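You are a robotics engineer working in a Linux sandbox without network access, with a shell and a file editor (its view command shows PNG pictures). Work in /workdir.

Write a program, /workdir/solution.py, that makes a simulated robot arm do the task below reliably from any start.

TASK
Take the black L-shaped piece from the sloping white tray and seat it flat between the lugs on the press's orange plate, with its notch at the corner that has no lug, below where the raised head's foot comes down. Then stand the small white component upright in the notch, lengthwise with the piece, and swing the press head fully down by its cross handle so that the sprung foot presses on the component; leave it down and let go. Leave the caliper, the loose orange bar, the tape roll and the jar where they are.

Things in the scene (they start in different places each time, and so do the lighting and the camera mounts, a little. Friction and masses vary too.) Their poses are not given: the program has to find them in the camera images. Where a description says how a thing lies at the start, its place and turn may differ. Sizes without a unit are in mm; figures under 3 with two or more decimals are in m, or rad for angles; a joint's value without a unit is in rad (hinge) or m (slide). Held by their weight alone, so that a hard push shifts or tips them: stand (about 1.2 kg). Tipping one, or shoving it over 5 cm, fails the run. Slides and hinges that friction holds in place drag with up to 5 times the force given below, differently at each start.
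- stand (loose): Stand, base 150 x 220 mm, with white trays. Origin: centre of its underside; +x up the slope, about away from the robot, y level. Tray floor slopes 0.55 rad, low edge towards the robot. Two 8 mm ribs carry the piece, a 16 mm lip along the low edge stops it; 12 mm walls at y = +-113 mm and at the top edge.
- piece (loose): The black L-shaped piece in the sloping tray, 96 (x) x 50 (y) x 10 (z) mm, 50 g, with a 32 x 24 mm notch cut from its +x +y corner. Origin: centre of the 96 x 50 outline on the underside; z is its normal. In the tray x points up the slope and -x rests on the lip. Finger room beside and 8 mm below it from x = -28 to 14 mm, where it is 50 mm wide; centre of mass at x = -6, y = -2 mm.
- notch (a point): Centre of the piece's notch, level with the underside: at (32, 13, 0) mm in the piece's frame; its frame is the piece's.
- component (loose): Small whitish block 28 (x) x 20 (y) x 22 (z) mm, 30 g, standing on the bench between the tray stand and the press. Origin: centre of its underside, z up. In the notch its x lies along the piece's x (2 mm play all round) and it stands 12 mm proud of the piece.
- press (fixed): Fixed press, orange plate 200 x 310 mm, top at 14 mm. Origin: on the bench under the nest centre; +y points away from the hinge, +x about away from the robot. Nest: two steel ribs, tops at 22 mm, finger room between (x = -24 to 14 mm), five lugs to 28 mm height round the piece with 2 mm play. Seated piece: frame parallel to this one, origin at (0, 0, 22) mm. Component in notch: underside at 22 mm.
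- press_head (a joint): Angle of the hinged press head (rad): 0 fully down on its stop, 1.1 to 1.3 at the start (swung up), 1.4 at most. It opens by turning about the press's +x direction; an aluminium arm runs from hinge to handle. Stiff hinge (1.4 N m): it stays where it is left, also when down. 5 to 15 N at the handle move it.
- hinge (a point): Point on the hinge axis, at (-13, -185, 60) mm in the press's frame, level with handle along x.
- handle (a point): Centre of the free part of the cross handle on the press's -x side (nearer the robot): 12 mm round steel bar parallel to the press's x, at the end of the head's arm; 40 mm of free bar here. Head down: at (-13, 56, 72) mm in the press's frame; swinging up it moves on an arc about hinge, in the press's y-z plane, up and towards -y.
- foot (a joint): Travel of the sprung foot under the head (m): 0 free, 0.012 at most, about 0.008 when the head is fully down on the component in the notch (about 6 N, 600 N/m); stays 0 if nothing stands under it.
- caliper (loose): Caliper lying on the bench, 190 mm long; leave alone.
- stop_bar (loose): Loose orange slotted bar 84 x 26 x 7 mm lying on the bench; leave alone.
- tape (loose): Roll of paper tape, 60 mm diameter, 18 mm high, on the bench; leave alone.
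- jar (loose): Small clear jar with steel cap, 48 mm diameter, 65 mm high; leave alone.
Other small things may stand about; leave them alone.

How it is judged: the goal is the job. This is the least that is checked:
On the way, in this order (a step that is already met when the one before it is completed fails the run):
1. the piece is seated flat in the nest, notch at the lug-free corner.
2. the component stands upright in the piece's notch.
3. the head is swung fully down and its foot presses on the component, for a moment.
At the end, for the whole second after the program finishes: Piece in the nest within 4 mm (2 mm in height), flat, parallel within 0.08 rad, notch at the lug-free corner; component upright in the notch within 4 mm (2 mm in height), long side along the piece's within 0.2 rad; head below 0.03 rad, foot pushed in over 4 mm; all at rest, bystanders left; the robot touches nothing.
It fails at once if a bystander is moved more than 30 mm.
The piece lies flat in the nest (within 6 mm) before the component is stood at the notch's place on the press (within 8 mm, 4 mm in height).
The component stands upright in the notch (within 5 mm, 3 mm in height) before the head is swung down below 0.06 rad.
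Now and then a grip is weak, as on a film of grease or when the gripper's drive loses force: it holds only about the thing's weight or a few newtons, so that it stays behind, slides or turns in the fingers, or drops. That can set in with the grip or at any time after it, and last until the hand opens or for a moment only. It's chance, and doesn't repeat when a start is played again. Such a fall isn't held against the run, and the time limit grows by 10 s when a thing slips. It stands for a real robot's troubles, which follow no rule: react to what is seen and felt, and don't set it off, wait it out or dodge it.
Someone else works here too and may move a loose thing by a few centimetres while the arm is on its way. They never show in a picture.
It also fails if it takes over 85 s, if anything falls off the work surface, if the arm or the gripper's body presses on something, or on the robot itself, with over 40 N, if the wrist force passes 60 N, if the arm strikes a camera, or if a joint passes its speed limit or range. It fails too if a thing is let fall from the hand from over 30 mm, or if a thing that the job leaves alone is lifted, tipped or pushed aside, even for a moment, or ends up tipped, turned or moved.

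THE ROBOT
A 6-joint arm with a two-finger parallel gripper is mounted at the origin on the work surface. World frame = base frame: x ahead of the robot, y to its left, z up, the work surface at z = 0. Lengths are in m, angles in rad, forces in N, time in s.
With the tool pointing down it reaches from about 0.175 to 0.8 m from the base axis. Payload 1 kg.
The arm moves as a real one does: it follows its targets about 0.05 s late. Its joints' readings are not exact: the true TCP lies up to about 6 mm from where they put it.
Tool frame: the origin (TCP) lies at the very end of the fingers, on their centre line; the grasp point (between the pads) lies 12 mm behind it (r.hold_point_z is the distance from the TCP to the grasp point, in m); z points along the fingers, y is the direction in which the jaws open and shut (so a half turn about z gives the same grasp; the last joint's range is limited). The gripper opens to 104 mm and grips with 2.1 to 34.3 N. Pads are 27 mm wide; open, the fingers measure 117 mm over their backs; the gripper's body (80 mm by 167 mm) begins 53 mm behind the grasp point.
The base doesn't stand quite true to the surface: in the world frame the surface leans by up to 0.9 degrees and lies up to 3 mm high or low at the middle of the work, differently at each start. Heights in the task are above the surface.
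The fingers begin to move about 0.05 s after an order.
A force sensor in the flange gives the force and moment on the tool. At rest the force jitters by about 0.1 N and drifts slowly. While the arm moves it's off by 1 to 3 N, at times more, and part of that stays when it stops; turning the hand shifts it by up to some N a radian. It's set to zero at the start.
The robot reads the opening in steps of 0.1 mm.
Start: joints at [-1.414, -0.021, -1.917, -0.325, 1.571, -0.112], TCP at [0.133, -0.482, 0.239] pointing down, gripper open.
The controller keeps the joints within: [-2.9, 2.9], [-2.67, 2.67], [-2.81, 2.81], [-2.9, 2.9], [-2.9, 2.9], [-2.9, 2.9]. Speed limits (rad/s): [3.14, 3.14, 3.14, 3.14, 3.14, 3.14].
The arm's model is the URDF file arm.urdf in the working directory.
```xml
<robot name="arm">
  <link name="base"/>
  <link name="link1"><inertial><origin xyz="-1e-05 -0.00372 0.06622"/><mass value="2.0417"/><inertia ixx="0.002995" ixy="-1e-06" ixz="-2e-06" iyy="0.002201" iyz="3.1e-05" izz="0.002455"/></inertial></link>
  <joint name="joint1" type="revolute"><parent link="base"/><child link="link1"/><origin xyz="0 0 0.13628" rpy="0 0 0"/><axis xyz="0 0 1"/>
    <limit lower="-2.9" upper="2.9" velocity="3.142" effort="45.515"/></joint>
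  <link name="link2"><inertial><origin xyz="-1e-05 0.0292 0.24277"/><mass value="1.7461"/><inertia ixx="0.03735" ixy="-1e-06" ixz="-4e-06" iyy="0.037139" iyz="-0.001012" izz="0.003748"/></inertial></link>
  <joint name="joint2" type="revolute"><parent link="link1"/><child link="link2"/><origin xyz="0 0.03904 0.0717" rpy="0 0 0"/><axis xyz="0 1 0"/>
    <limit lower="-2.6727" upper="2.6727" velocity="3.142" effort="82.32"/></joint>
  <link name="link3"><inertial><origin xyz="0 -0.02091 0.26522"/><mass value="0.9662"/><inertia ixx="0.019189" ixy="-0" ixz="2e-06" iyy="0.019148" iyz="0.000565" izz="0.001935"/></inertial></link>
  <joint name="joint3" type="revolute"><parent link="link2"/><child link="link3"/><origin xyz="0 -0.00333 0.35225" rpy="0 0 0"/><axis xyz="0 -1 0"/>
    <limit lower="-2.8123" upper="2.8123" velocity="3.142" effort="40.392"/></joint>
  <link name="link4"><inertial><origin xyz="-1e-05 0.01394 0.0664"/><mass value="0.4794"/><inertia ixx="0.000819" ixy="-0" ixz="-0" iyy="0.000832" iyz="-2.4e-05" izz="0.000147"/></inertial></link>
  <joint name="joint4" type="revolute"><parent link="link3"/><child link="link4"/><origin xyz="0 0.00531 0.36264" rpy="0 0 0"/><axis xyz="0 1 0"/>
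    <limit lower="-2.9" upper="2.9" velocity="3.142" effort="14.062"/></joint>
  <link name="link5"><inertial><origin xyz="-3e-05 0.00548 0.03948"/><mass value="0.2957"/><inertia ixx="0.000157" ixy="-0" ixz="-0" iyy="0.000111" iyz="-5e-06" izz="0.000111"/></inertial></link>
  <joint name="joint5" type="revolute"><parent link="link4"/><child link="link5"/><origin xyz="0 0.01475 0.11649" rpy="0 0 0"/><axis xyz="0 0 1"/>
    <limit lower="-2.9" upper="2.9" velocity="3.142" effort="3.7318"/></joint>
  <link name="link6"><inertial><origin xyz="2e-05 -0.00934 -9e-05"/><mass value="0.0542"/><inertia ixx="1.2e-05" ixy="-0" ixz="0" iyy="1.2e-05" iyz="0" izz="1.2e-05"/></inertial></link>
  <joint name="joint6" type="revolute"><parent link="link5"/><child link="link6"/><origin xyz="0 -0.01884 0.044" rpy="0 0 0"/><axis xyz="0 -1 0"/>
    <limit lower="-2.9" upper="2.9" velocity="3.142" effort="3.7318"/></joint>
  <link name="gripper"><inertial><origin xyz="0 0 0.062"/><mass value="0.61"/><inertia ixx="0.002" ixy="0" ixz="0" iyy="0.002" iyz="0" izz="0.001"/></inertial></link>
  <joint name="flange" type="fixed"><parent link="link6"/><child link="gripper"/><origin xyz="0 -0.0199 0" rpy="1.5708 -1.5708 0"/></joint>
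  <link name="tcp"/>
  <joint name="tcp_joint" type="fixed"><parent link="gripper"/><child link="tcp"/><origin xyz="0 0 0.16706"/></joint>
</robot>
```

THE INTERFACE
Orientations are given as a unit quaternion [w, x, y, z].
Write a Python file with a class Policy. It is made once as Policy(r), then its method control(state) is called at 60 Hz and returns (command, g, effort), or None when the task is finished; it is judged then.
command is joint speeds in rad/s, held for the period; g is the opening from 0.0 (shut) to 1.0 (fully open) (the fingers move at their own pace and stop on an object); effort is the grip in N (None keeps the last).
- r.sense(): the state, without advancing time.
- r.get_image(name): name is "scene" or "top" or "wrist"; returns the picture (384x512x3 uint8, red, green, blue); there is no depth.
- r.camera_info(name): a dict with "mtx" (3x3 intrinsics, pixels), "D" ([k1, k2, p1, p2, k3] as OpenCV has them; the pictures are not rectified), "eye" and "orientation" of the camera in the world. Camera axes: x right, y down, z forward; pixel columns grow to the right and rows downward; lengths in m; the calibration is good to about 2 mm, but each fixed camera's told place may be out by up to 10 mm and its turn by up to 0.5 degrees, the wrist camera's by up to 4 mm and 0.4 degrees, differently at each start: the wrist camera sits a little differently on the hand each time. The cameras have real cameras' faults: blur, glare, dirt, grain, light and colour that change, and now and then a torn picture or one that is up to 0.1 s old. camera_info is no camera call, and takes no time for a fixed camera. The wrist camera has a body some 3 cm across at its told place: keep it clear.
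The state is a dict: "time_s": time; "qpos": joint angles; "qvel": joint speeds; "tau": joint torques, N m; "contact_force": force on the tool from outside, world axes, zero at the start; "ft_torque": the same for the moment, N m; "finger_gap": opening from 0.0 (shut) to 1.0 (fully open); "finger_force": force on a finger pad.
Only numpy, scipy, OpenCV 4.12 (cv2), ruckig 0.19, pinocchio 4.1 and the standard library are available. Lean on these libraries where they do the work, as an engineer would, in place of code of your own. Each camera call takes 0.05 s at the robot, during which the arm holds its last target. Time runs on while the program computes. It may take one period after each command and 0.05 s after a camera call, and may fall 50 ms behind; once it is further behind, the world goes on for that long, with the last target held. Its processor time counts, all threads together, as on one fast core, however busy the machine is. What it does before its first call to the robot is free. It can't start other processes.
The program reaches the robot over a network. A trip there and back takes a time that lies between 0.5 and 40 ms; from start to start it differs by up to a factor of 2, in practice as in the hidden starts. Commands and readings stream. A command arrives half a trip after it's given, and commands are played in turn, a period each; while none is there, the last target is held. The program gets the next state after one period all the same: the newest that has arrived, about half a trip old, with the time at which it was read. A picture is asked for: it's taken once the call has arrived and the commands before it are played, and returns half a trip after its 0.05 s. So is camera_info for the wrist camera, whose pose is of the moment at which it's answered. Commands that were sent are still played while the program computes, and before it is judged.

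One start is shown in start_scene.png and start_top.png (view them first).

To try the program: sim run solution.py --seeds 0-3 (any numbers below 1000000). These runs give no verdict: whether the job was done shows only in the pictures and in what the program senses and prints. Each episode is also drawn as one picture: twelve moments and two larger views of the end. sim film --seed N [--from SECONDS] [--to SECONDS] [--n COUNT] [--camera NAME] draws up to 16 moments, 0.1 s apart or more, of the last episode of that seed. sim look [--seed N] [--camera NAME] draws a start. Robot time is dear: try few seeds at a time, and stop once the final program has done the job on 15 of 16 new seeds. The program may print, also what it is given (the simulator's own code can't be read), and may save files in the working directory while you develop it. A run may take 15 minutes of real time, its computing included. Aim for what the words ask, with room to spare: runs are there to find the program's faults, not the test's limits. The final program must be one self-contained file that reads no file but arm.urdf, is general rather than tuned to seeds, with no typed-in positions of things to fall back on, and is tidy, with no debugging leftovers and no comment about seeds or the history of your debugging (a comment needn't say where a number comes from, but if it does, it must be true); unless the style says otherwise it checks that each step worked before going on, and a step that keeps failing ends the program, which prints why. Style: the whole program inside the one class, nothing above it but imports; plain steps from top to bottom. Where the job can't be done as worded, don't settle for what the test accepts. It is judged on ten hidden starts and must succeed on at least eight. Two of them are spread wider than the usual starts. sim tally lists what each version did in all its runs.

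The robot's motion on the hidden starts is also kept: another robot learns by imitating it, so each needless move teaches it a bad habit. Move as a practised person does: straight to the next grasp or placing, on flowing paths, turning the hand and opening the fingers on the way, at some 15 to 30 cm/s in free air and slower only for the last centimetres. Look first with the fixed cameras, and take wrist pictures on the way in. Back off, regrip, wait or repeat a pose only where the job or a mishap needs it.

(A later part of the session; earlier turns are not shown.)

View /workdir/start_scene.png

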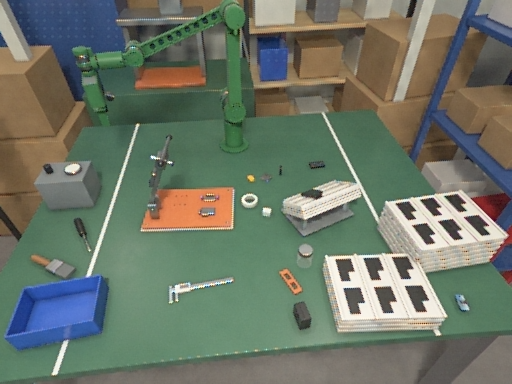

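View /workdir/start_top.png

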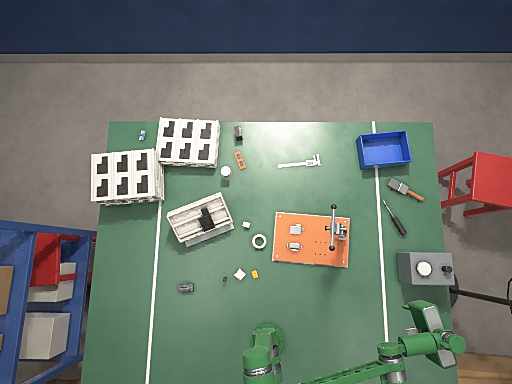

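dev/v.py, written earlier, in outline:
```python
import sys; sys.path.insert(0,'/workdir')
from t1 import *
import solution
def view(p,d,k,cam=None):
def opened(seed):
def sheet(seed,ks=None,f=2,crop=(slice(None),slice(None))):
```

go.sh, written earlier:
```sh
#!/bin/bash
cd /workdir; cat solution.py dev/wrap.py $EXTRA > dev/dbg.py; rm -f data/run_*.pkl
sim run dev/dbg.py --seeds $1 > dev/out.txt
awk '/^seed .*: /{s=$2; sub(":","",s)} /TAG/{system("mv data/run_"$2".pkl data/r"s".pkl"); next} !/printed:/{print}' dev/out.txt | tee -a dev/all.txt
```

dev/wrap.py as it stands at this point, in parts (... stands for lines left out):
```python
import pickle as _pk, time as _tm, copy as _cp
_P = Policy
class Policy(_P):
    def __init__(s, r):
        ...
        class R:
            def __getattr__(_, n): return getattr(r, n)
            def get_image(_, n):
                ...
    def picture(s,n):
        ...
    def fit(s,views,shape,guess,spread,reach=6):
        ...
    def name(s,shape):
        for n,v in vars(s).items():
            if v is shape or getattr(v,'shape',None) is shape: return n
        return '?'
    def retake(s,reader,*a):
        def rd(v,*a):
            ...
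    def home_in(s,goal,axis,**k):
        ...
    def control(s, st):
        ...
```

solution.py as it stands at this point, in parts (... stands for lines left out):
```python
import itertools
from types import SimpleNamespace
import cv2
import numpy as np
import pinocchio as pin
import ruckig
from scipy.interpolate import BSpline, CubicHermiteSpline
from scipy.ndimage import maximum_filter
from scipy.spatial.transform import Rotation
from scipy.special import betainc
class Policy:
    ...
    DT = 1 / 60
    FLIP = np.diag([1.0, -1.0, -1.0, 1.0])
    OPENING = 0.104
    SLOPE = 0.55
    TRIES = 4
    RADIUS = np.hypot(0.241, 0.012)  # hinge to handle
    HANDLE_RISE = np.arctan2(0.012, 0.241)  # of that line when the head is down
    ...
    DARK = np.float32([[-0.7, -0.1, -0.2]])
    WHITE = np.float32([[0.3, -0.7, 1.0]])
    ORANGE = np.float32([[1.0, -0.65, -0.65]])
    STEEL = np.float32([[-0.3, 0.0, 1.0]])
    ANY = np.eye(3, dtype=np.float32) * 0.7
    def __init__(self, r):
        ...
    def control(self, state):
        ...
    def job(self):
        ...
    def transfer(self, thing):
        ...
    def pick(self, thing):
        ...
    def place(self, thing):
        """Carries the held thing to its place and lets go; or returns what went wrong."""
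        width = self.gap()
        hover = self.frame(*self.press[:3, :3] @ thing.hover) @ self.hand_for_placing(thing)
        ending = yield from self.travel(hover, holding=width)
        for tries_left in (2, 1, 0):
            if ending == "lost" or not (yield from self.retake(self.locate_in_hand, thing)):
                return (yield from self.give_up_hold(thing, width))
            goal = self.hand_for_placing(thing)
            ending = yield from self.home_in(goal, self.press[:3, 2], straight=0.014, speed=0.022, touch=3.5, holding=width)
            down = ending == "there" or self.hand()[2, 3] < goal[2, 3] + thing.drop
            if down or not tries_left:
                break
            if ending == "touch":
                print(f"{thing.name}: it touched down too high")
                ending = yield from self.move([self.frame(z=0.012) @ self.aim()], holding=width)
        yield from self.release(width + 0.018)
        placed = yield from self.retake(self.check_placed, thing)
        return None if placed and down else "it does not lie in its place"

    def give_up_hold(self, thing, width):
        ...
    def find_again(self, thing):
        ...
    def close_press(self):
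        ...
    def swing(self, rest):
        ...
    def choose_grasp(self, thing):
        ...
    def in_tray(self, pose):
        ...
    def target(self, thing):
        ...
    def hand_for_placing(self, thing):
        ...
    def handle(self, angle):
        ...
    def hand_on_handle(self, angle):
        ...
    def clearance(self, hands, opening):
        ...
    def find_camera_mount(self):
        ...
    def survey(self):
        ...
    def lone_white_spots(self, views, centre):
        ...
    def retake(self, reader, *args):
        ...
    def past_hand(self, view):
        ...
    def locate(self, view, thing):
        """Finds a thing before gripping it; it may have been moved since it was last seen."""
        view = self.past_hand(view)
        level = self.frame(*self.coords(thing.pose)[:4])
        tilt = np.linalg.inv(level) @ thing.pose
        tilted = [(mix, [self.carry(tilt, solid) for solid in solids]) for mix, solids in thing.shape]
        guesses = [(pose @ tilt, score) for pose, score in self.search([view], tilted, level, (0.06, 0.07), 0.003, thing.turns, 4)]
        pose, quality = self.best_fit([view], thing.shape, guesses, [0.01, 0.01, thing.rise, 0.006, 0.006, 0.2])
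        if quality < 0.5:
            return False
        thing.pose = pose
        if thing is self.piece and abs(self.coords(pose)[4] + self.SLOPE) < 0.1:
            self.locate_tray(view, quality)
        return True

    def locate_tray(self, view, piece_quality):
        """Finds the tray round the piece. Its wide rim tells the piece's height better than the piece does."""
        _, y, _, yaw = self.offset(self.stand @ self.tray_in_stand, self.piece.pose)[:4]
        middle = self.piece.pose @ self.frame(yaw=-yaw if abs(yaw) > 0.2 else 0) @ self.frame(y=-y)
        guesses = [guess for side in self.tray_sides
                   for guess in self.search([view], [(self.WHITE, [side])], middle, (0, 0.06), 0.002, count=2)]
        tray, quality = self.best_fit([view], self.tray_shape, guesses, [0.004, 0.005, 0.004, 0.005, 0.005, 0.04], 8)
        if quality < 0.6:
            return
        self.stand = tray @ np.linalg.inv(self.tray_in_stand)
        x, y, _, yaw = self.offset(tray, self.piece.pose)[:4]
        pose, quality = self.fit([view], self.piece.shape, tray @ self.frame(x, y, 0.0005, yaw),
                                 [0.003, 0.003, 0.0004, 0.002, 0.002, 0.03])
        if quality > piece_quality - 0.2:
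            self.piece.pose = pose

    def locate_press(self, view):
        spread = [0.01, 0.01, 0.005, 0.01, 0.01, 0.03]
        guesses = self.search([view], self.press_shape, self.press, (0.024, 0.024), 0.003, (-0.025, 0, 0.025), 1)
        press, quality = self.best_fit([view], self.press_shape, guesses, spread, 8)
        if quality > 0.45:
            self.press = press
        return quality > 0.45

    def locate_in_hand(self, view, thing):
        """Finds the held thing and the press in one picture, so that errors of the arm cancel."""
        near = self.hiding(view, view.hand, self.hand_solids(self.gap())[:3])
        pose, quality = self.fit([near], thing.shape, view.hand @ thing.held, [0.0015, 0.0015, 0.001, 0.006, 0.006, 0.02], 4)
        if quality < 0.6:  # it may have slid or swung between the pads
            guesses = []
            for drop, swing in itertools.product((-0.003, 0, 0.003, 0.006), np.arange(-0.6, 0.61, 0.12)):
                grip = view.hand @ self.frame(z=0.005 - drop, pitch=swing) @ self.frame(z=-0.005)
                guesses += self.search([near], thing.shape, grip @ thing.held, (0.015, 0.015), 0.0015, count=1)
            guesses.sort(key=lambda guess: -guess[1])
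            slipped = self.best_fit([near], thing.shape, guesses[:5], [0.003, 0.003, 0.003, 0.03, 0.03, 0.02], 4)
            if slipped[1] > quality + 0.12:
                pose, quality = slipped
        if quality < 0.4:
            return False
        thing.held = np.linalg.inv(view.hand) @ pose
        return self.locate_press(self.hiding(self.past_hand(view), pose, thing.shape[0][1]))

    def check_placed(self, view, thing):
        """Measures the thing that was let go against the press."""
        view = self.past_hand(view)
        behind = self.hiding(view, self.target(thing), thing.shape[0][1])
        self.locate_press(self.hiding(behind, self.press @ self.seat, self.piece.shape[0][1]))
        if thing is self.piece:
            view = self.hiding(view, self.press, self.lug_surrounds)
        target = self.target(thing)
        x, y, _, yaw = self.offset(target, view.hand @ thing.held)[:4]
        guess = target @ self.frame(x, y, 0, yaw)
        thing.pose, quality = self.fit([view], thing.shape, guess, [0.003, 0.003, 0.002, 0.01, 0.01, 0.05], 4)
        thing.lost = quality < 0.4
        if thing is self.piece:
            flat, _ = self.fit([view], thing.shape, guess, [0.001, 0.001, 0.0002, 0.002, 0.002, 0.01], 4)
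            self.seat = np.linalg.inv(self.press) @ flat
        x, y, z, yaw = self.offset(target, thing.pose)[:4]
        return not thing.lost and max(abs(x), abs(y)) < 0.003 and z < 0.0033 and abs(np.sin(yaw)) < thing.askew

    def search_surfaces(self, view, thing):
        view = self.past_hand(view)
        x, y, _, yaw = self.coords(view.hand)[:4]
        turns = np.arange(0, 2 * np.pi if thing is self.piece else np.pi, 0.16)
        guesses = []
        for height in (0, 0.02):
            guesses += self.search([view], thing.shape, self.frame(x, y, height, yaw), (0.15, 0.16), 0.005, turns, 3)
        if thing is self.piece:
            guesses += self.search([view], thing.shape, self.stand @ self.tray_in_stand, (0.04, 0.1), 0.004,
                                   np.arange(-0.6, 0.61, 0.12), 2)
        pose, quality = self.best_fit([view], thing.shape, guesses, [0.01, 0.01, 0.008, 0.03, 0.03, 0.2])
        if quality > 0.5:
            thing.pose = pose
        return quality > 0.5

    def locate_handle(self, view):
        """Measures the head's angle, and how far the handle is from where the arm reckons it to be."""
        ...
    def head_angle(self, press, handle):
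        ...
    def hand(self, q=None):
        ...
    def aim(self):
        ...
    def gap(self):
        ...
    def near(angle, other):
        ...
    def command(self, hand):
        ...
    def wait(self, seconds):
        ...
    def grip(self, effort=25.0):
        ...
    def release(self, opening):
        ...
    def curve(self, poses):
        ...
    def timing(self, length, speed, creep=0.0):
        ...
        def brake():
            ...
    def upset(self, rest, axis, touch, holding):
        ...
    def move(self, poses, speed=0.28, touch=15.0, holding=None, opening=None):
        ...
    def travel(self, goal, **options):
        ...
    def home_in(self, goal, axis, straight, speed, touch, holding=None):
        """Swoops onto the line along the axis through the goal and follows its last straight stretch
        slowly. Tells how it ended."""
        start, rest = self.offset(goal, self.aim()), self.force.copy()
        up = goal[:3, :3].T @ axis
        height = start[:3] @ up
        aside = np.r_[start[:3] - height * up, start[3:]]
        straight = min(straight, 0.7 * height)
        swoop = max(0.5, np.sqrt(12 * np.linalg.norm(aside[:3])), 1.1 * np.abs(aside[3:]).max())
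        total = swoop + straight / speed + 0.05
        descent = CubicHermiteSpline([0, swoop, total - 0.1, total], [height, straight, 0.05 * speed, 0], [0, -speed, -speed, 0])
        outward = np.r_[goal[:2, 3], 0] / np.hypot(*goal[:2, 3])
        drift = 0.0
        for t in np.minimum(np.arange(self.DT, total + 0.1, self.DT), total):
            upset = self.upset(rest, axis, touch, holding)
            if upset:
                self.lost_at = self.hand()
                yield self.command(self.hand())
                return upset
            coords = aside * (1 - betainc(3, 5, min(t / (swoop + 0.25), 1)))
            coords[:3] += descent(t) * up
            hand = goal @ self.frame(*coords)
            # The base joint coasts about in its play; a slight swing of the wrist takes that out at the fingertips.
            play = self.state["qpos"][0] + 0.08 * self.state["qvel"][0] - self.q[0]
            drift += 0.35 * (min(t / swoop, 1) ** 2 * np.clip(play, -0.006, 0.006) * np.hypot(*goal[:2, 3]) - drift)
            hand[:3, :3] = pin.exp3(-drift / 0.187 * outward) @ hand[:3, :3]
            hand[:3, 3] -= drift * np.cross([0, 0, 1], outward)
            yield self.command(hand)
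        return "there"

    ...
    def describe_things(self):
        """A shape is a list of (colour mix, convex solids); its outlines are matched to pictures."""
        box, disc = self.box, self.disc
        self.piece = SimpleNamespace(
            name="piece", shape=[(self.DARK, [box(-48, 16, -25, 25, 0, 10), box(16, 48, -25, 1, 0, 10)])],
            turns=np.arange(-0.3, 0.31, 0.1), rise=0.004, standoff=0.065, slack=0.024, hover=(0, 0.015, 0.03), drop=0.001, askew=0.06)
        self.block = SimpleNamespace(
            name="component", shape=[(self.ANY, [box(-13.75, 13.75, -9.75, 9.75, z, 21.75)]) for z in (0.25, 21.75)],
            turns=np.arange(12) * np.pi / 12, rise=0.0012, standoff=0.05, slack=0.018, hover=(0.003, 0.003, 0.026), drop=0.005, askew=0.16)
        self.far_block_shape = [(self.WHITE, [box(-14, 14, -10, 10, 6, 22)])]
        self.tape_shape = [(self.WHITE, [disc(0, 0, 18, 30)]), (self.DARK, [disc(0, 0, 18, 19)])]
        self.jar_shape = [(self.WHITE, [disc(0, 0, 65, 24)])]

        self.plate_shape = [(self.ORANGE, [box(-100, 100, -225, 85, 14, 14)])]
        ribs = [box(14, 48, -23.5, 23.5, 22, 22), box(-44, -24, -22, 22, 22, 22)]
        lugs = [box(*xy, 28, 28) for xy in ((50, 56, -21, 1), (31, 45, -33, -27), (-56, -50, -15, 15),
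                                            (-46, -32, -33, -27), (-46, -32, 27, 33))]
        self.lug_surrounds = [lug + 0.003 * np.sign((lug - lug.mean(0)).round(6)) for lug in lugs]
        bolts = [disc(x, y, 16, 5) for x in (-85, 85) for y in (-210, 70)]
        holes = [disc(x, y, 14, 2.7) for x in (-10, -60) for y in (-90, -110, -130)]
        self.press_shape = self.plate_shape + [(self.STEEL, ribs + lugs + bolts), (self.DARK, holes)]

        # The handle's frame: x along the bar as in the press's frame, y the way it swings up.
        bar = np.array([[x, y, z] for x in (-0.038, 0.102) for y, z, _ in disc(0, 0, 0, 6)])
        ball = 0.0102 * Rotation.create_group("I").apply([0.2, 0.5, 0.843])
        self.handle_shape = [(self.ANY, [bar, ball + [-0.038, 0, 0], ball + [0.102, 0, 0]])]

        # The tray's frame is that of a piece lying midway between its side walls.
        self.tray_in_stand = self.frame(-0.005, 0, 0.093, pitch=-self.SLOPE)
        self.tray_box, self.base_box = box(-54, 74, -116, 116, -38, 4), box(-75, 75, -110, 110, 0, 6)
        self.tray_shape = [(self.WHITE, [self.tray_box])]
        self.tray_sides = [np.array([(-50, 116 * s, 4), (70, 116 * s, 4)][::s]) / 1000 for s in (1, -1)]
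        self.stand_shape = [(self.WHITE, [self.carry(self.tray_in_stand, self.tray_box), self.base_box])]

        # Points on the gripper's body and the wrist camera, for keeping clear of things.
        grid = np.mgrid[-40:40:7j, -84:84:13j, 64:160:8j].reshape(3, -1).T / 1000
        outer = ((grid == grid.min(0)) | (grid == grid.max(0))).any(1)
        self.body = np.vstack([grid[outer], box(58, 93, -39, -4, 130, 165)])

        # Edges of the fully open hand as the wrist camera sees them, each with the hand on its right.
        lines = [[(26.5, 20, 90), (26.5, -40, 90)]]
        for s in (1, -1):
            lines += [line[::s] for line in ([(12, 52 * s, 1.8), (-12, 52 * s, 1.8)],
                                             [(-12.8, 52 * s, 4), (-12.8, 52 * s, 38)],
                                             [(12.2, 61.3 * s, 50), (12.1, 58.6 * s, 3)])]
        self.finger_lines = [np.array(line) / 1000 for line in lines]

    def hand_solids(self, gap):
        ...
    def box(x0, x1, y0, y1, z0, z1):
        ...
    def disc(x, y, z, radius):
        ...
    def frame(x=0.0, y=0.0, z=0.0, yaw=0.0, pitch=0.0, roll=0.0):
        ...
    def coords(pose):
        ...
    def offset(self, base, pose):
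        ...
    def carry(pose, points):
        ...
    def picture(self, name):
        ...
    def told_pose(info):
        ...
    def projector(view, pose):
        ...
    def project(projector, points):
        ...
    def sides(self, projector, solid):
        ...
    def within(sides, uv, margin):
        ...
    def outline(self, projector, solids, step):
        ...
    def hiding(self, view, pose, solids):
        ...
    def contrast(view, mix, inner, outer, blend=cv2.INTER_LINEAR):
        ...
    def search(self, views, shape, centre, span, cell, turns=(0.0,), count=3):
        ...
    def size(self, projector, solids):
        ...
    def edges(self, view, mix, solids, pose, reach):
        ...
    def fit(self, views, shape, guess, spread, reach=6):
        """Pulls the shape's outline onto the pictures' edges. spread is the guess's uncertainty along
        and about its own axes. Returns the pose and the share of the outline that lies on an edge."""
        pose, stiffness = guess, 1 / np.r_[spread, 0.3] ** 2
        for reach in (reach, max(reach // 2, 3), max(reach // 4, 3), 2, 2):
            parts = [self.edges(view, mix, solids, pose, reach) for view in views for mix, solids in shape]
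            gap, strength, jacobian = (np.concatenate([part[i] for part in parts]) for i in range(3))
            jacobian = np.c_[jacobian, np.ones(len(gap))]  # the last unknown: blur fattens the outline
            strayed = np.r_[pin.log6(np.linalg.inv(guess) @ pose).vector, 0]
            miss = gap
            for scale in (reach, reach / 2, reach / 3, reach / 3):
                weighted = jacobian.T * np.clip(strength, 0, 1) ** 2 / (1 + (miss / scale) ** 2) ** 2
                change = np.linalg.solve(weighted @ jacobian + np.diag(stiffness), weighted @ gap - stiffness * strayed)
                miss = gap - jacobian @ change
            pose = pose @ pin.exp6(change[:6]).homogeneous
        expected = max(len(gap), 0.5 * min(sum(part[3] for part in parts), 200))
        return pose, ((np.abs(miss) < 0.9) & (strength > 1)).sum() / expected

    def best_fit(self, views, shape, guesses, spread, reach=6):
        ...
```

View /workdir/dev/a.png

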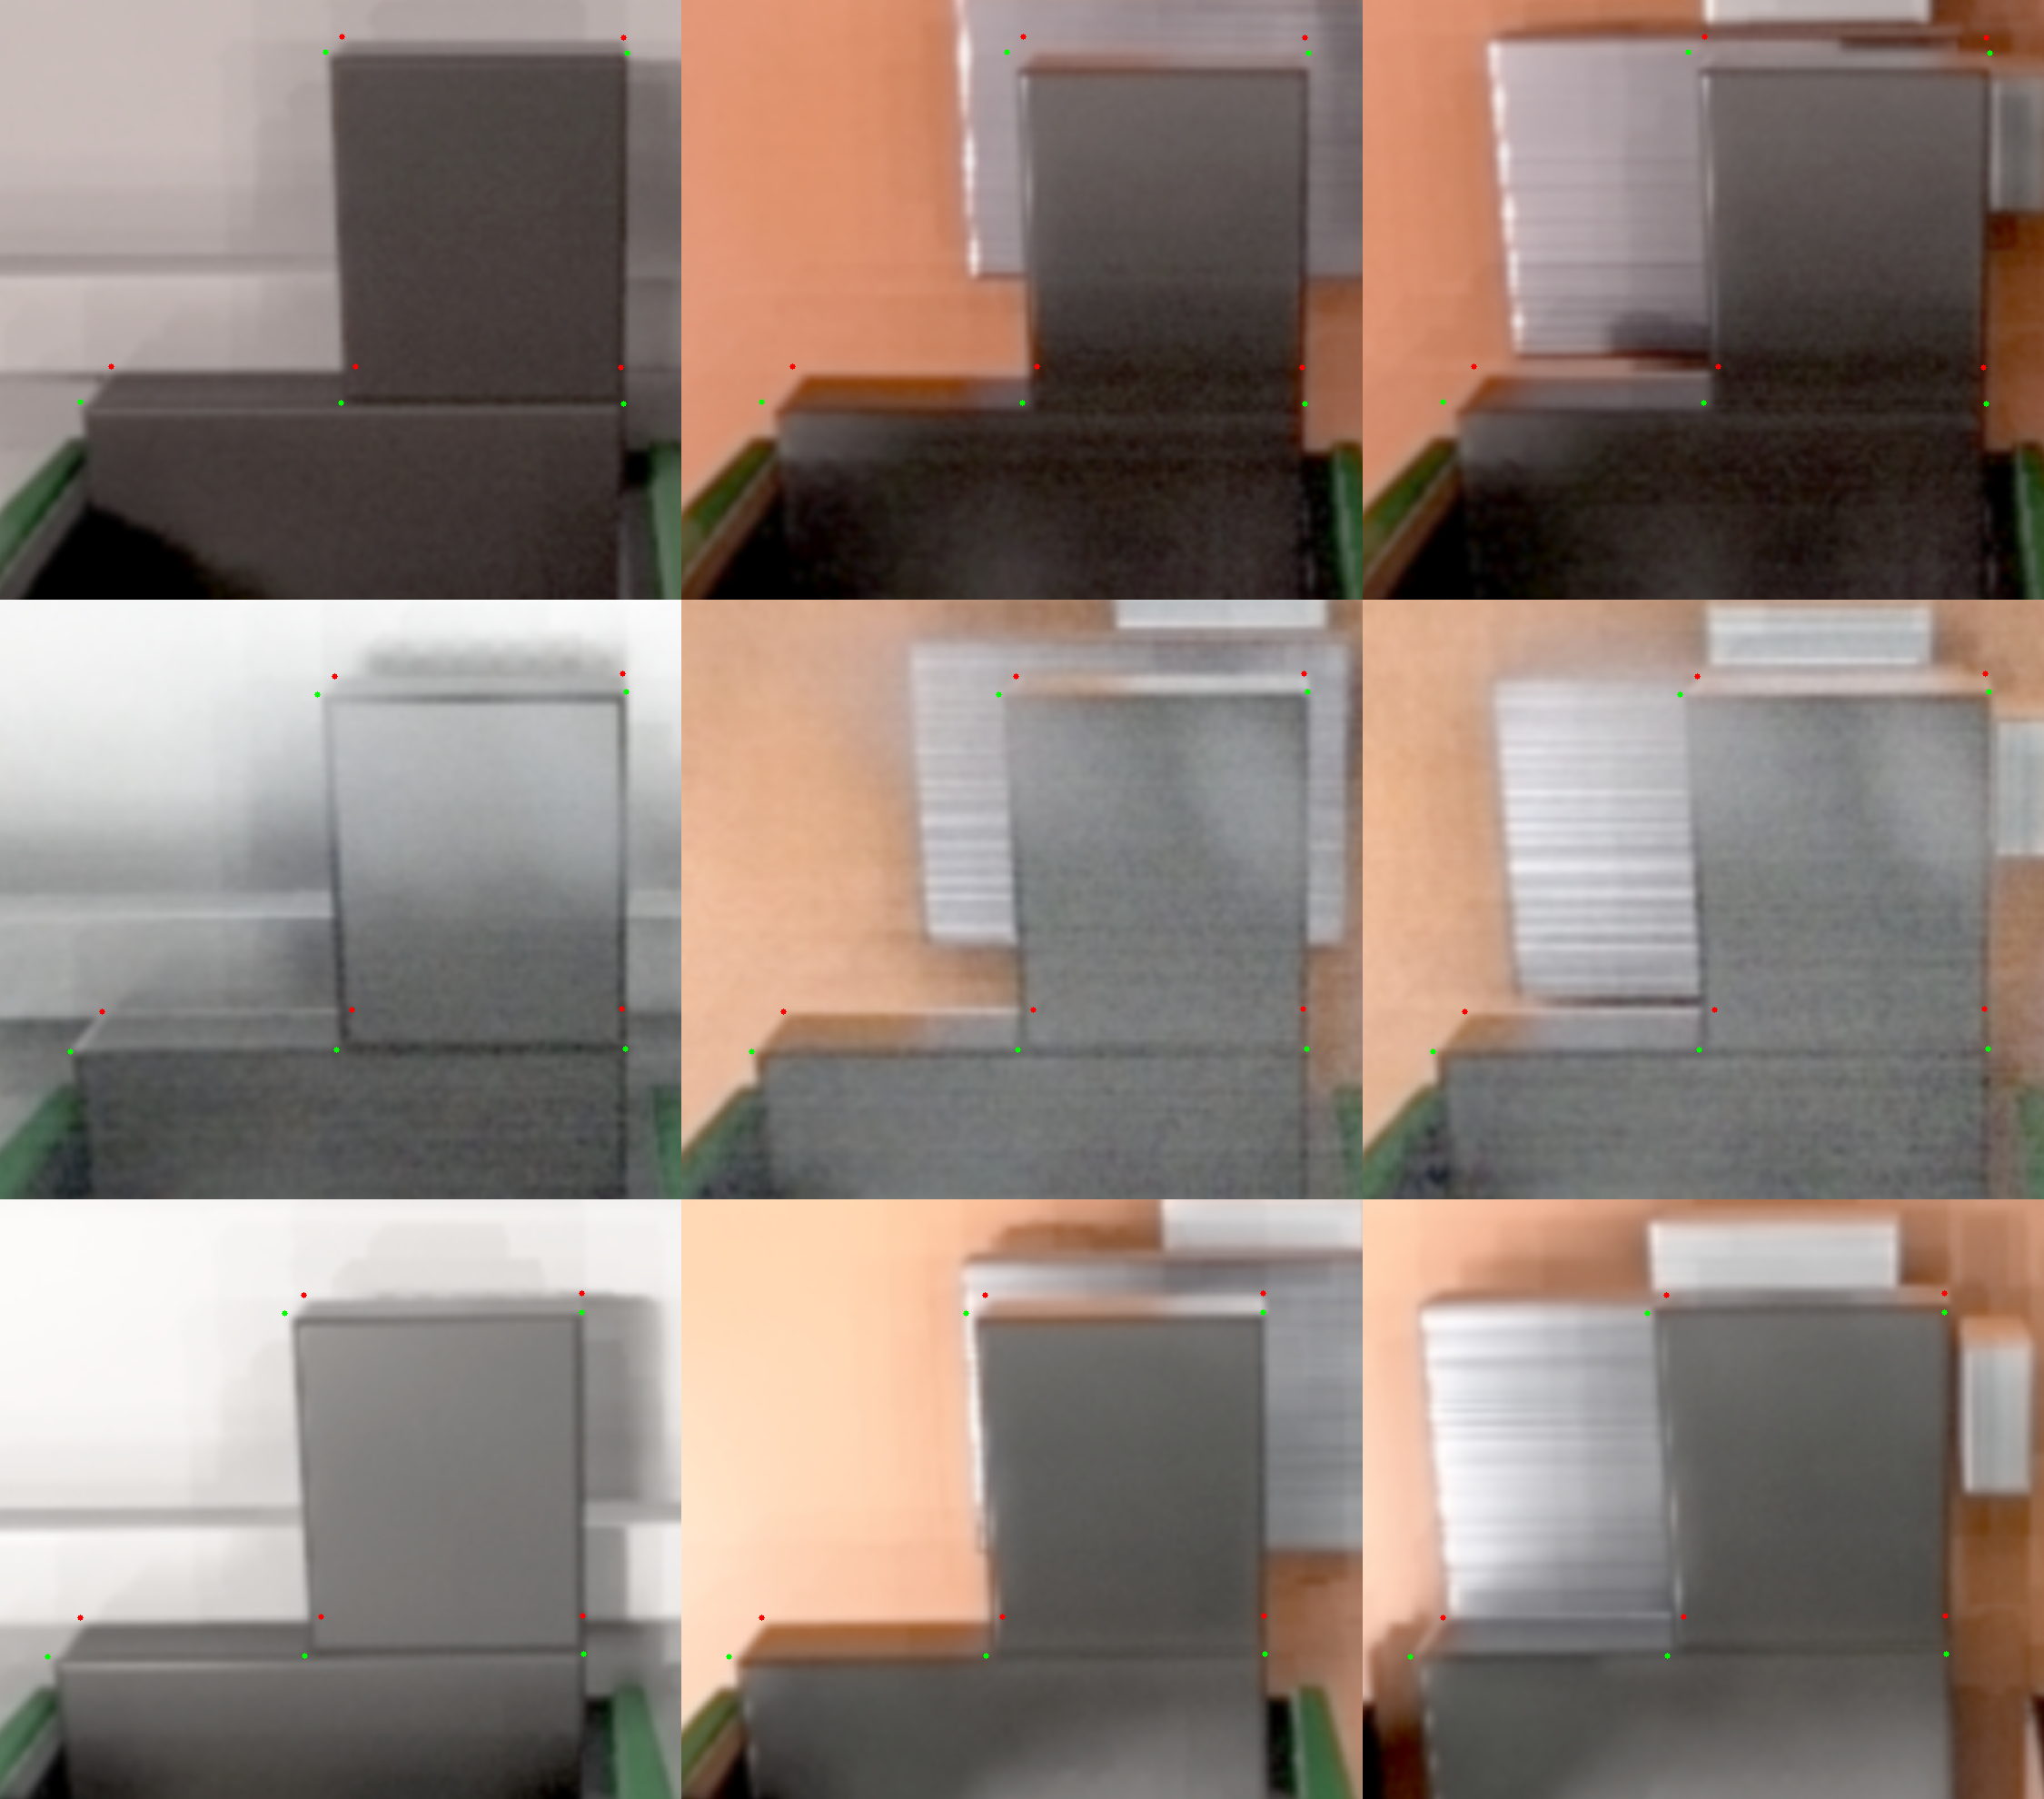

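```bash
cd /workdir; sed -i 's|for reach in (reach, max(reach // 2, 3), max(reach // 4, 3), 2, 2):|for reach in (reach, max(reach // 2, 2), max(reach // 3, 2), 2):|' solution.py; cd dev; cat > a9.py <<'E'
from v import *
import glob
p,d=opened(5)
def shape(mix,e=.3):
    return [(mix,[p.box(-48+e,16-e,-25+e,25-e,10,10),p.box(15,48-e,-25+e,1-e,10,10)]),(mix,[np.array([(x,y0,0),(x,y1,0)])/1000 for x,y0,y1 in ((15.8,24,2),(47.8,0,-24))])]
for mn in ('DARK','ANY'):
  print(mn); sh=shape(getattr(p,mn))
  for s in range(0,11):
    p,d=opened(s); o=[]
    F=[f for f in d['fits'] if f.get('reader')=='locate_in_hand' and f['name']=='piece']; f=F[0]; k=f['k']
    v=view(p,d,k); near=p.hiding(v,v.hand,p.hand_solids(.05)[:3])
    R_=[p.fit([near],sh,f['guess']@p.frame(dx),[.002,.001,.001,.004,.015,.02],2) for dx in (-.0015,0,.0015)]
    T,q=max(R_,key=lambda r:r[1]); o+=['hand',(p.offset(f['guess'],T)*1000)[[0,1,2,4]].round(1),[round(float(r[1]),2) for r in R_]]
    f=[f for f in d['fits'] if f.get('reader')=='locate' and f['name']=='piece' and f['k']==3][-1]; v=p.past_hand(view(p,d,3)); tr=d['stand']@p.tray_in_stand
    T,q=p.fit([v],sh,f['pose'],[.003,.003,.004,.002,.002,.02],3); o+=['tray',(p.offset(f['pose'],T)*1000)[:3].round(1),round(q,2)]
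    G=[f for f in d['fits'] if f.get('reader')=='check_placed' and f['name']=='press_shape']; k=G[0]['k']; pr=G[0]['pose']
    v=p.hiding(p.past_hand(view(p,d,k)),pr,p.lug_surrounds)
    R_=[p.fit([v],sh,pr@p.frame(dx,0,.022),[.003,.003,.002,.01,.01,.05],4) for dx in (-.002,0,.002)]
    T,q=max(R_,key=lambda r:r[1]); o+=['nest',(p.offset(pr,T)*1000)[:3].round(1),round(q,2)]
    print(s,*o)
E
python a9.py
```

```text
DARK
0 hand [ 0.3 -0.3  1.4 13.7] [0.55, 0.72, 0.73] tray [0.2 0.1 0.1] 0.19 nest [ 2.2  0.3 23.6] 0.71
1 hand [ 0.1 -0.3  0.8 12.2] [0.48, 0.7, 0.69] tray [ 0.2 -0.1  1.1] 0.5 nest [ 1.9 -1.  24.8] 0.48
2 hand [-0.1 -0.4  1.2 14.1] [0.55, 0.75, 0.56] tray [ 0.9 -0.2  1.4] 0.37 nest [ 1.3 -1.5 24.2] 0.62
3 hand [ 0.2 -0.4  1.6  5.4] [0.61, 0.65, 0.44] tray [-0.7 -0.  -1.1] 0.92 nest [ 0.2 -0.7 24.1] 0.44
4 hand [ 0.6 -0.1  0.8  0.6] [0.62, 0.67, 0.67] tray [ 0.8 -0.1  1.1] 0.87 nest [ 1.8  0.4 23.7] 0.9
5 hand [-1.2 -0.4 -1.1 -0.9] [0.62, 0.62, 0.47] tray [ 0.4 -0.2  0.7] 0.85 nest [ 3.2 -0.9 24.1] 0.69
6 hand [ 0.3 -0.2  0.5  2.4] [0.53, 0.69, 0.66] tray [ 0.5 -0.1  0.8] 0.82 nest [ 3.2 -1.8 25.9] 0.66
7 hand [ -0.5   0.1  -0.5 -33.8] [0.8, 0.81, 0.75] tray [-1.   0.2 -1.6] 0.91 nest [ 1.2 -1.1 24.3] 0.58
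8 hand [-0.4 -0.4  0.9 15.6] [0.52, 0.7, 0.68] tray [ 0.3 -0.   0.4] 0.92 nest [ 1.1  0.1 21.5] 0.72
9 hand [-0.1 -0.3  1.1 17.5] [0.55, 0.69, 0.65] tray [ 0.6 -0.1  1.3] 0.92 nest [ 2.3 -0.3 23.2] 0.74
10 hand [-0.2 -0.4  0.1 14.5] [0.51, 0.76, 0.75] tray [ 0.1  0.  -0.2] 0.97 nest [ 2.7 -1.3 24.2] 0.53
ANY
0 hand [ 0.3 -0.3  1.3 11.1] [0.68, 0.92, 0.92] tray [ 0.1  0.2 -0.1] 0.24 nest [ 1.5  0.7 21.9] 0.67
1 hand [ 0.  -0.2  0.7 14.1] [0.48, 0.72, 0.72] tray [ 0.2 -0.1  1.2] 0.53 nest [ 0.4 -0.2 20.8] 0.89
2 hand [-0.1 -0.4  1.2 13.9] [0.56, 0.84, 0.63] tray [ 4.4 -0.1  0.5] 0.54 nest [ 0.9 -0.8 22.5] 0.77
3 hand [-0.  -0.3  1.  12. ] [0.68, 0.76, 0.69] tray [-0.7 -0.  -1.1] 0.92 nest [ 0.5 -0.  22.2] 0.94
4 hand [ 0.6 -0.1  0.4  0.8] [0.72, 0.69, 0.74] tray [ 0.8 -0.1  1.1] 0.91 nest [ 1.8  0.4 23.6] 0.89
5 hand [-1.2 -0.4 -1.1 -0.6] [0.69, 0.67, 0.63] tray [ 0.4 -0.2  0.7] 0.84 nest [ 2.4 -0.9 24. ] 0.69
6 hand [ 0.  -0.1 -0.1  6.7] [0.61, 0.78, 0.78] tray [ 0.5 -0.1  0.9] 0.84 nest [ 1.5 -1.2 24.2] 0.56
7 hand [ -0.6   0.1  -0.7 -31.3] [0.72, 0.72, 0.61] tray [-1.   0.2 -1.6] 0.91 nest [ 0.5 -0.8 21.5] 0.83
8 hand [  0.2  -0.1   0.  -11.2] [0.63, 0.72, 0.73] tray [ 0.3 -0.   0.4] 0.92 nest [ 1.8 -0.6 23.2] 0.89
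9 hand [-0.1 -0.3  1.1 15.9] [0.66, 0.72, 0.7] tray [ 0.6 -0.1  1.3] 0.92 nest [ 2.3 -0.3 23.3] 0.71
10 hand [-0.3 -0.4 -0.1 16.1] [0.89, 0.89, 0.88] tray [ 0.1  0.  -0.2] 0.98 nest [ 1.7 -0.6 21.8] 0.75
```

```bash
cd /workdir; python - <<'E'
s=open('solution.py').read()
def sub(a,b,new):
    global s
    i=s.index(a); j=s.index(b,i); s=s[:i]+new+s[j:]
def rep(a,b):
    global s
    assert a in s,a; s=s.replace(a,b)
rep("        self.far_block_shape =",'''        # The piece's glossy sides mirror what lies below, so close up its top and its lower front edges are matched.
        self.piece.detail = [(self.ANY, [box(-47.8, 15.8, -24.8, 24.8, 10, 10), box(15, 47.8, -24.8, 0.8, 10, 10)]),
                             (self.ANY, [np.array([(15.8, 24, 0), (15.8, 2, 0)]) / 1000,
                                         np.array([(47.8, 0, 0), (47.8, -24, 0)]) / 1000])]
        self.block.detail = self.block.shape
        self.far_block_shape =''')
s+='''
    def refine(self, view, thing, guess, spread):
        """A close fit from a good guess. Edges that lie side by side are told apart by trying several starts."""
        starts = [(guess @ self.frame(x), None) for x in (0, -0.0015, 0.0015)]
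        return self.best_fit([view], thing.detail, starts, spread, 2)
'''
rep('''        thing.pose = pose
        if thing is self.piece and abs(self.coords(pose)[4] + self.SLOPE) < 0.1:
            self.locate_tray(view, quality)
''','''        thing.pose = pose
        if thing is self.piece:
            thing.pose, quality = self.refine(view, thing, pose, [0.003, 0.003, 0.003, 0.006, 0.006, 0.03])
            if abs(self.coords(pose)[4] + self.SLOPE) < 0.1:
                self.locate_tray(view, quality)
''')
rep('''self.fit([view], self.piece.shape, tray @ self.frame(x, y, 0.0005, yaw),
                                 [0.003, 0.003, 0.0004, 0.002, 0.002, 0.03])''','''self.refine(view, self.piece, tray @ self.frame(x, y, 0.0005, yaw),
                                    [0.003, 0.003, 0.0005, 0.002, 0.002, 0.03])''')
rep("x, y, _, yaw = self.offset(tray, self.piece.pose)[:4]\n        pose, quality = self.refine(view, self.piece, tray @ self.frame(x, y, 0.0005, yaw),",
    "eye = self.offset(tray, view.pose)[:3]\n        x, y, z, yaw = self.offset(tray, self.piece.pose)[:4]\n        on_ribs = eye + ([x, y, z] - eye) * (0.0005 - eye[2]) / (z - eye[2])\n        pose, quality = self.refine(view, self.piece, tray @ self.frame(*on_ribs, yaw),")
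rep("self.fit([near], thing.shape, view.hand @ thing.held, [0.0015, 0.0015, 0.001, 0.006, 0.006, 0.02], 4)","self.refine(near, thing, view.hand @ thing.held, [0.002, 0.001, 0.0008, 0.004, 0.012, 0.02])")
rep("self.search([near], thing.shape, grip","self.search([near], thing.detail, grip")
rep("self.best_fit([near], thing.shape, guesses[:5], [0.003, 0.003, 0.003, 0.03, 0.03, 0.02], 4)","self.best_fit([near], thing.detail, guesses[:6], [0.003, 0.003, 0.002, 0.04, 0.04, 0.02], 3)")
rep("thing.pose, quality = self.fit([view], thing.shape, guess, [0.003, 0.003, 0.002, 0.01, 0.01, 0.05], 4)","thing.pose, quality = self.fit([view], thing.detail, guess, [0.003, 0.003, 0.0015, 0.01, 0.01, 0.05], 4)")
rep("flat, _ = self.fit([view], thing.shape, guess, [0.001, 0.001, 0.0002, 0.002, 0.002, 0.01], 4)","flat, _ = self.refine(view, thing, guess, [0.001, 0.001, 0.0002, 0.002, 0.002, 0.01])")
rep("drop=0.001,","drop=0.0027,")
rep("        drift = 0.0\n","        drift = trim = 0.0\n        across = outward - (outward @ axis) * axis\n")
rep("            hand[:3, 3] -= drift * np.cross([0, 0, 1], outward)\n","""            if t > swoop:  # the other joints lag unequally, which shows along the arm's reach
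                trim += 4.0 * self.DT * (self.hand() - goal)[:3, 3] @ across
            hand[:3, 3] -= drift * np.cross([0, 0, 1], outward) + trim * across
""")
open('solution.py','w').write(s)
s=open('dev/wrap.py').read()
s=s.replace("is shape: return n","is shape or getattr(v,'detail',None) is shape: return n")
open('dev/wrap.py','w').write(s)
E
dev/go.sh 5-6; dev/go.sh 11-16
```

```text
seed 5: ran (25.57 s, 0.06 s of it while the program computed)
  peaks (forces smoothed over 0.04 s; joint_speed as a share of its limit): {'wrist_N': 26.44, 'joint_speed': 0.43}
    [4.3] #3 locate True piece:0.99 tray_shape:0.78 moved [ -4.  13.   3. -17.  -2.   9.] cpu 0.28
          home_in there at6 [ 0.2  0.  -4.4] end [-0.2  0.1 -0.3 -2.7]
    [8.3] #4 locate_in_hand True piece:0.78 press_shape:0.89 held [ 5.  -0.3  4.   5.2  9.9 -2.1] cpu 0.18
          home_in touch at6 [ 0.9 -0.7 -2.9] end [-0.  -1.   1.8 -7.1]
    [9.8] #5 check_placed True press_shape:0.79 piece:0.70 off [  0.8  -1.6   1.1 -36.6   3.9   4.8] cpu 0.17
    [11.9] #6 locate True block:0.86 moved [   1.    6.    0. 3048.  -30.   -9.] cpu 0.22
          home_in there at6 [-0.2 -0.3 -2.4] end [-0.3 -0.1 -0.3 -2.1]
    [15.2] #7 locate_in_hand True block:0.66 press_shape:0.86 held [  -8.1   -0.1  -14.4 3134.8 -247.4    3.6] cpu 0.16
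          home_in there at6 [ 1.8 -0.2 -2.5] end [ 0.  -0.2  0.3 -2.4]
    [16.8] #8 check_placed True press_shape:0.95 block:0.84 off [    0.8     0.1     0.8 -3140.4     1.9    -1.2] cpu 0.15
    [19.2] #9 locate_handle True handle_shape:0.81 angle 1.175->1.191 err [ 4.1 -0.4 -2.6] cpu 0.05
          home_in there at6 [ 0.1 -0.4 -0.8] end [-0.2 -0.2 -0.3 -1.2]
    [24.3] #10 locate_handle True handle_shape:0.92 angle 0.000->0.007 err [ 0.3 -0.6 -0. ] cpu 0.05
    Done: piece seated, component in the notch, head down.
seed 6: ran (26.35 s, 0.05 s of it while the program computed)
  peaks (forces smoothed over 0.04 s; joint_speed as a share of its limit): {'wrist_N': 29.17, 'joint_speed': 0.39}
    [4.5] #3 locate True piece:0.86 tray_shape:0.88 moved [ -1.   6.   4. -15.   2.   6.] cpu 0.29
          home_in there at6 [ 0.3 -0.1 -4.2] end [-0.1 -0.1 -0.2 -5.2]
    [8.9] #4 locate_in_hand True piece:0.78 press_shape:0.93 held [ 5.5 -0.1  3.2  0.9 -3.4 -5.5] cpu 0.15
          home_in there at6 [ 0.7 -0.5  0.6] end [-0.7  0.  -0.1  0.1]
    [10.6] #5 check_placed True press_shape:0.91 piece:0.72 off [-0.5  0.   0.6  1.   4.5  0.1] cpu 0.17
    [12.7] #6 locate True block:0.93 moved [  6.  -2.  -0. 256.  -1.   2.] cpu 0.17
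          home_in there at6 [ 0.5 -1.1 -0.3] end [-0.1  0.   0.2 -0.3]
    [16.1] #7 locate_in_hand True block:0.86 press_shape:0.79 held [ -0.4  -0.1 -13.1   2.4   3.8   0. ] cpu 0.14
          home_in there at6 [ 0.1  0.2 -1.8] end [-0.2 -0.1 -0.4  0.9]
    [17.7] #8 check_placed True press_shape:0.94 block:0.73 off [  2.4  -0.4   0.8 -33.   -5.1   8.3] cpu 0.12
    [20.0] #9 locate_handle True handle_shape:0.92 angle 1.101->1.112 err [ 4.  -0.3 -1.6] cpu 0.05
          home_in there at6 [ 0.2 -0.4 -0.1] end [-0.1 -0.1 -0.4 -0.2]
    [25.0] #10 locate_handle True handle_shape:0.82 angle 0.000->0.001 err [0.2 0.1 0. ] cpu 0.06
    Done: piece seated, component in the notch, head down.
seed 5 drawn, picture: /workdir/pics/film_43_5.png
seed 6 drawn, picture: /workdir/pics/film_43_6.png
2 run
seed 11: ran (23.28 s, 0.39 s of it while the program computed)
  peaks (forces smoothed over 0.04 s; joint_speed as a share of its limit): {'wrist_N': 18.09, 'joint_speed': 0.45}
    [4.3] #5 locate True piece:0.92 tray_shape:0.89 moved [  2.  10. -10.   0.  -6.  -0.] cpu 0.29
          home_in there at6 [0.2 0.2 3.3] end [-0.2  0.3 -0.1  3.3]
    [8.7] #6 locate_in_hand True piece:0.77 press_shape:0.91 held [ 4.8 -0.1  3.5 -2.9 14.7  1.4] cpu 0.16
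          home_in there at6 [ 0.8 -0.9 -0.5] end [-0.3  0.5 -0.  -0.5]
    [10.3] #7 check_placed True press_shape:0.91 piece:0.76 off [ 0.1  0.5 -0.1 -5.3  4.7  1.6] cpu 0.19
    [13.8] #8 locate True block:0.61 moved [ -39.   -4.   -1. 1554.    1.  -33.] cpu 0.18
          home_in touch at6 None end [51.5  3.3 54.9 19.4]
    component: the fingers met something on the way in
    [14.3] #9 locate True block:0.63 moved [   4.  -18.   -1. 1557.    1.  -32.] cpu 0.23
          home_in touch at6 None end [35.2 -0.3 55.4 25.1]
    component: the fingers met something on the way in
    [15.8] #10 locate False block:0.28 moved [ 0.  0. -0.  0. -0. -0.] cpu 0.22
    [15.9] #11 locate False block:0.34 moved [ 0.  0. -0.  0. -0. -0.] cpu 0.22
    component: it is not where it was last seen
    [17.9] #12 search_surfaces True block:0.56 cpu 0.95
    [20.0] #13 locate True block:0.58 moved [-40.  -1.  -0.  -7.   0.  -4.] cpu 0.22
          home_in there at6 [-0.5 -0.7 -4.6] end [-0.7 -0.4 -1.5 -4.6]
    component: the fingers shut to 0 mm instead of 28
    Stopped: the component is not in place after 4 tries
seed 12: ran (26.57 s, 0.24 s of it while the program computed)
  peaks (forces smoothed over 0.04 s; joint_speed as a share of its limit): {'wrist_N': 27.23, 'joint_speed': 0.43}
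    [4.6] #3 locate True piece:0.98 tray_shape:0.96 moved [-12.   3.   2.   4.  -4.   7.] cpu 0.30
          home_in there at6 [0.2 0.  3. ] end [-0.3  0.2 -0.2  1.7]
    [8.9] #4 locate_in_hand True piece:0.75 press_shape:0.90 held [ 5.5 -0.2  3.6 -0.3 -0.4 -0.5] cpu 0.16
          home_in touch at6 [-0.1 -0.1 -1.4] end [ 0.6 -0.3  1.1  0.1]
    [10.4] #5 check_placed True press_shape:0.87 piece:0.72 off [ 1.7 -0.4  1.1  4.5  1.1 -0.6] cpu 0.20
    [12.6] #6 locate True block:0.97 moved [  2.   3.  -0. -70.  -3.  -3.] cpu 0.25
          home_in there at6 [ 0.   0.  -0.1] end [-0.1 -0.4 -0.4  0. ]
    [15.9] #7 locate_in_hand True block:0.77 press_shape:0.75 held [  -1.2   -0.5  -12.7 3134.8  -18.    -1.6] cpu 0.13
          home_in there at6 [ 0.1 -0.2  0. ] end [ 0.2 -0.3  0.3 -0. ]
    [17.6] #8 check_placed True press_shape:0.94 block:0.88 off [   0.3    0.2   -0.8 3140.6  -10.5   -5.3] cpu 0.13
    [20.0] #9 locate_handle True handle_shape:0.51 angle 1.188->1.212 err [-0.1 -1.6 -5. ] cpu 0.05
          home_in there at6 [ 0.2 -0.4  0.1] end [-0.2 -0.1 -0.2 -0.8]
    [25.3] #10 locate_handle True handle_shape:0.64 angle 0.000->-0.012 err [-1.6 -1.  -0.1] cpu 0.07
    Done: piece seated, component in the notch, head down.
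seed 13: ran (25.9 s, 0.19 s of it while the program computed)
  peaks (forces smoothed over 0.04 s; joint_speed as a share of its limit): {'wrist_N': 28.26, 'joint_speed': 0.36}; upsets: ['component was moved 32 mm at 7.3 s']
    [4.6] #3 locate True piece:0.97 tray_shape:0.84 moved [-7.  1.  5.  6.  2. 14.] cpu 0.32
          home_in there at6 [ 0.1 -0.2 -3. ] end [-0.1 -0.2 -0.3 -4.3]
    [8.8] #4 locate_in_hand True piece:0.78 press_shape:0.80 held [ 5.9 -0.2  4.1  3.8  0.5 -5.1] cpu 0.15
          home_in touch at6 [0.1 0.4 1.2] end [0.8 0.2 1.2 1.3]
    [10.4] #5 check_placed True press_shape:0.87 piece:0.80 off [ 1.3 -0.   0.5  3.2  6.9  0.8] cpu 0.17
    [12.2] #6 locate True block:0.95 moved [-34. -12.  -1. 112.  -0.  -0.] cpu 0.25
          home_in there at6 [-0.3  0.2  2.2] end [-0.5  0.3 -0.4  1.7]
    [15.4] #7 locate_in_hand True block:0.85 press_shape:0.72 held [ -0.2  -0.  -13.1  -5.4  -6.7   2.7] cpu 0.14
          home_in there at6 [-0.1 -0.2  0.1] end [ 0.3 -0.2  0.5  0.5]
    [17.0] #8 check_placed True press_shape:0.78 block:0.73 off [ 0.7 -0.3  0.1 -0.9 13.9  5.8] cpu 0.11
    [19.4] #9 locate_handle True handle_shape:0.83 angle 1.200->1.223 err [ 6.2 -1.3 -3.3] cpu 0.04
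          home_in there at6 [ 0.3 -0.5  1.6] end [-0.1 -0.3 -0.3  0.9]
    [24.6] #10 locate_handle True handle_shape:0.80 angle 0.000->0.007 err [ 0.1 -0.6 -0. ] cpu 0.05
    Done: piece seated, component in the notch, head down.
seed 14: ran (24.63 s, 0.17 s of it while the program computed)
  peaks (forces smoothed over 0.04 s; joint_speed as a share of its limit): {'wrist_N': 29.43, 'joint_speed': 0.48}
    [4.1] #3 locate True piece:0.91 tray_shape:0.91 moved [-7. -3. -2. -8. -6. -3.] cpu 0.30
          home_in there at6 [0.1 0.2 4.8] end [-0.2  0.  -0.3  5.7]
    [7.8] #4 locate_in_hand True piece:0.77 press_shape:0.97 held [ 5.3 -0.2  4.2 -0.8  8.6  4.4] cpu 0.15
          home_in touch at6 [ 0.   0.1 -0.4] end [ 0.6 -0.2  1.5  3.9]
    [9.3] #5 check_placed True press_shape:0.91 piece:0.69 off [ 0.4 -0.2  1.1  1.3 -9.7 -0.7] cpu 0.20
    [11.2] #6 locate True block:0.98 moved [ 1. -4. -0. 21.  2.  2.] cpu 0.18
          home_in there at6 [ 0.5 -0.7  0.5] end [-0.  -0.2  0.3  0.4]
    [14.3] #7 locate_in_hand True block:1.00 press_shape:0.81 held [ -0.1  -0.1 -12.9  -4.9   8.7   2.8] cpu 0.13
          home_in there at6 [ 0.1 -0.1  0.5] end [-0.2 -0.1 -0.3  0.6]
    [15.9] #8 check_placed True press_shape:0.92 block:0.87 off [ 0.7 -0.6 -0.5  0.9  9.1  6.4] cpu 0.11
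    [18.2] #9 locate_handle True handle_shape:0.79 angle 1.138->1.151 err [ 3.2 -0.5 -1.3] cpu 0.06
          home_in there at6 [ 0.3 -0.1 -0.3] end [-0.1 -0.  -0.4 -0.1]
    [23.3] #10 locate_handle True handle_shape:0.89 angle 0.000->0.001 err [-0.1 -0.5 -0. ] cpu 0.06
    Done: piece seated, component in the notch, head down.
seed 15: ran (28.73 s, 0.06 s of it while the program computed)
  peaks (forces smoothed over 0.04 s; joint_speed as a share of its limit): {'wrist_N': 29.59, 'joint_speed': 0.48}
    [4.2] #3 locate True piece:0.95 tray_shape:0.93 moved [-11.  -2.   0.  66.   0.  35.] cpu 0.31
          home_in there at6 [ 0.   0.4 -0.5] end [-0.2 -0.1 -0.3 -0.8]
    piece: it slipped in the fingers
    [8.4] #4 locate True piece:0.98 tray_shape:0.98 moved [ -0.  -1.   1.  -1.  -4. -12.] cpu 0.27
          home_in there at6 [ 0.3 -0.1 -0.5] end [-0.   0.  -0.4 -1.3]
    [11.9] #5 locate_in_hand True piece:0.79 press_shape:0.86 held [  5.   -0.    3.4 -10.4  12.3  -1.3] cpu 0.15
          home_in there at6 [-0.1 -0.5 -0.1] end [-0.3 -0.3 -0.3 -0.5]
    [13.5] #6 check_placed True press_shape:0.90 piece:0.76 off [ 0.9 -0.4 -0.5 28.3 -5.4 -3.9] cpu 0.18
    [15.2] #7 locate True block:0.96 moved [ -1.   2.  -1. 633.  11.   8.] cpu 0.21
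          home_in there at6 [-0.5  0.2  1. ] end [-0.6  0.4 -0.5  0.3]
    [18.4] #8 locate_in_hand True block:0.96 press_shape:0.77 held [  0.2  -0.5 -12.5 -10.7   9.   -2.1] cpu 0.15
          home_in there at6 [ 0.  -0.1 -0.8] end [ 0.3 -0.2  0.4 -0.8]
    [20.1] #9 check_placed True press_shape:0.93 block:0.95 off [ 0.9 -0.2 -0.3 12.9  4.6  1.3] cpu 0.12
    [22.4] #10 locate_handle True handle_shape:0.45 angle 1.200->1.147 err [-0.5  0.9  2.5] cpu 0.05
          home_in there at6 [-0.3 -1.   0.3] end [-0.5 -0.   0.2 -0.3]
    [27.4] #11 locate_handle True handle_shape:0.78 angle 0.000->-0.036 err [-5.5 -1.5 -0. ] cpu 0.06
    Done: piece seated, component in the notch, head down.
seed 16: ran (26.02 s, 0.06 s of it while the program computed)
  peaks (forces smoothed over 0.04 s; joint_speed as a share of its limit): {'wrist_N': 26.82, 'joint_speed': 0.39}; upsets: ['component was moved 20 mm at 2.6 s']
    [4.4] #3 locate True piece:0.98 tray_shape:0.94 moved [-3.  1.  2.  6.  3.  6.] cpu 0.28
          home_in there at6 [ 0.3 -0.6  1.7] end [-0.1  0.4 -0.  -9.2]
    [8.5] #4 locate_in_hand True piece:0.81 press_shape:0.85 held [ 6.1 -0.1  4.   2.3 -6.8 -6.3] cpu 0.17
          home_in there at6 [ 0.8 -0.6 -2.4] end [-0.3 -0.   0.4 -0.9]
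    [10.1] #5 check_placed True press_shape:0.85 piece:0.90 off [ 0.5 -0.4  1.3  1.5 -1.9  1. ] cpu 0.19
    [12.1] #6 locate True block:0.89 moved [ -18.   -7.   -0. 3021.   19.   21.] cpu 0.22
          home_in there at6 [ 1.3  1.  -2.2] end [-0.2 -0.3  0.1 -1.2]
    [15.4] #7 locate_in_hand True block:0.98 press_shape:0.71 held [ -0.6   0.1 -12.7  -1.3 -10.8  -1.5] cpu 0.15
          home_in there at6 [-0.1 -0.3 -0.7] end [-0.5 -0.  -0.1 -0.6]
    [17.1] #8 check_placed True press_shape:0.84 block:0.90 off [ 0.6 -1.1 -0.4  4.8 12.2  6.2] cpu 0.11
    [19.5] #9 locate_handle True handle_shape:0.53 angle 1.237->1.274 err [ 9.1  1.  -2.2] cpu 0.06
          home_in there at6 [ 0.4 -0.4 -0.6] end [ 0.1 -0.2 -0.3 -0.5]
    [24.7] #10 locate_handle True handle_shape:0.81 angle 0.000->-0.016 err [-3.7 -0.9 -0. ] cpu 0.06
    Done: piece seated, component in the notch, head down.
seed 11 drawn, picture: /workdir/pics/film_49_11.png
seed 12 drawn, picture: /workdir/pics/film_49_12.png
seed 13 drawn, picture: /workdir/pics/film_49_13.png
seed 14 drawn, picture: /workdir/pics/film_49_14.png
seed 15 drawn, picture: /workdir/pics/film_49_15.png
seed 16 drawn, picture: /workdir/pics/film_49_16.png
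6 run
```

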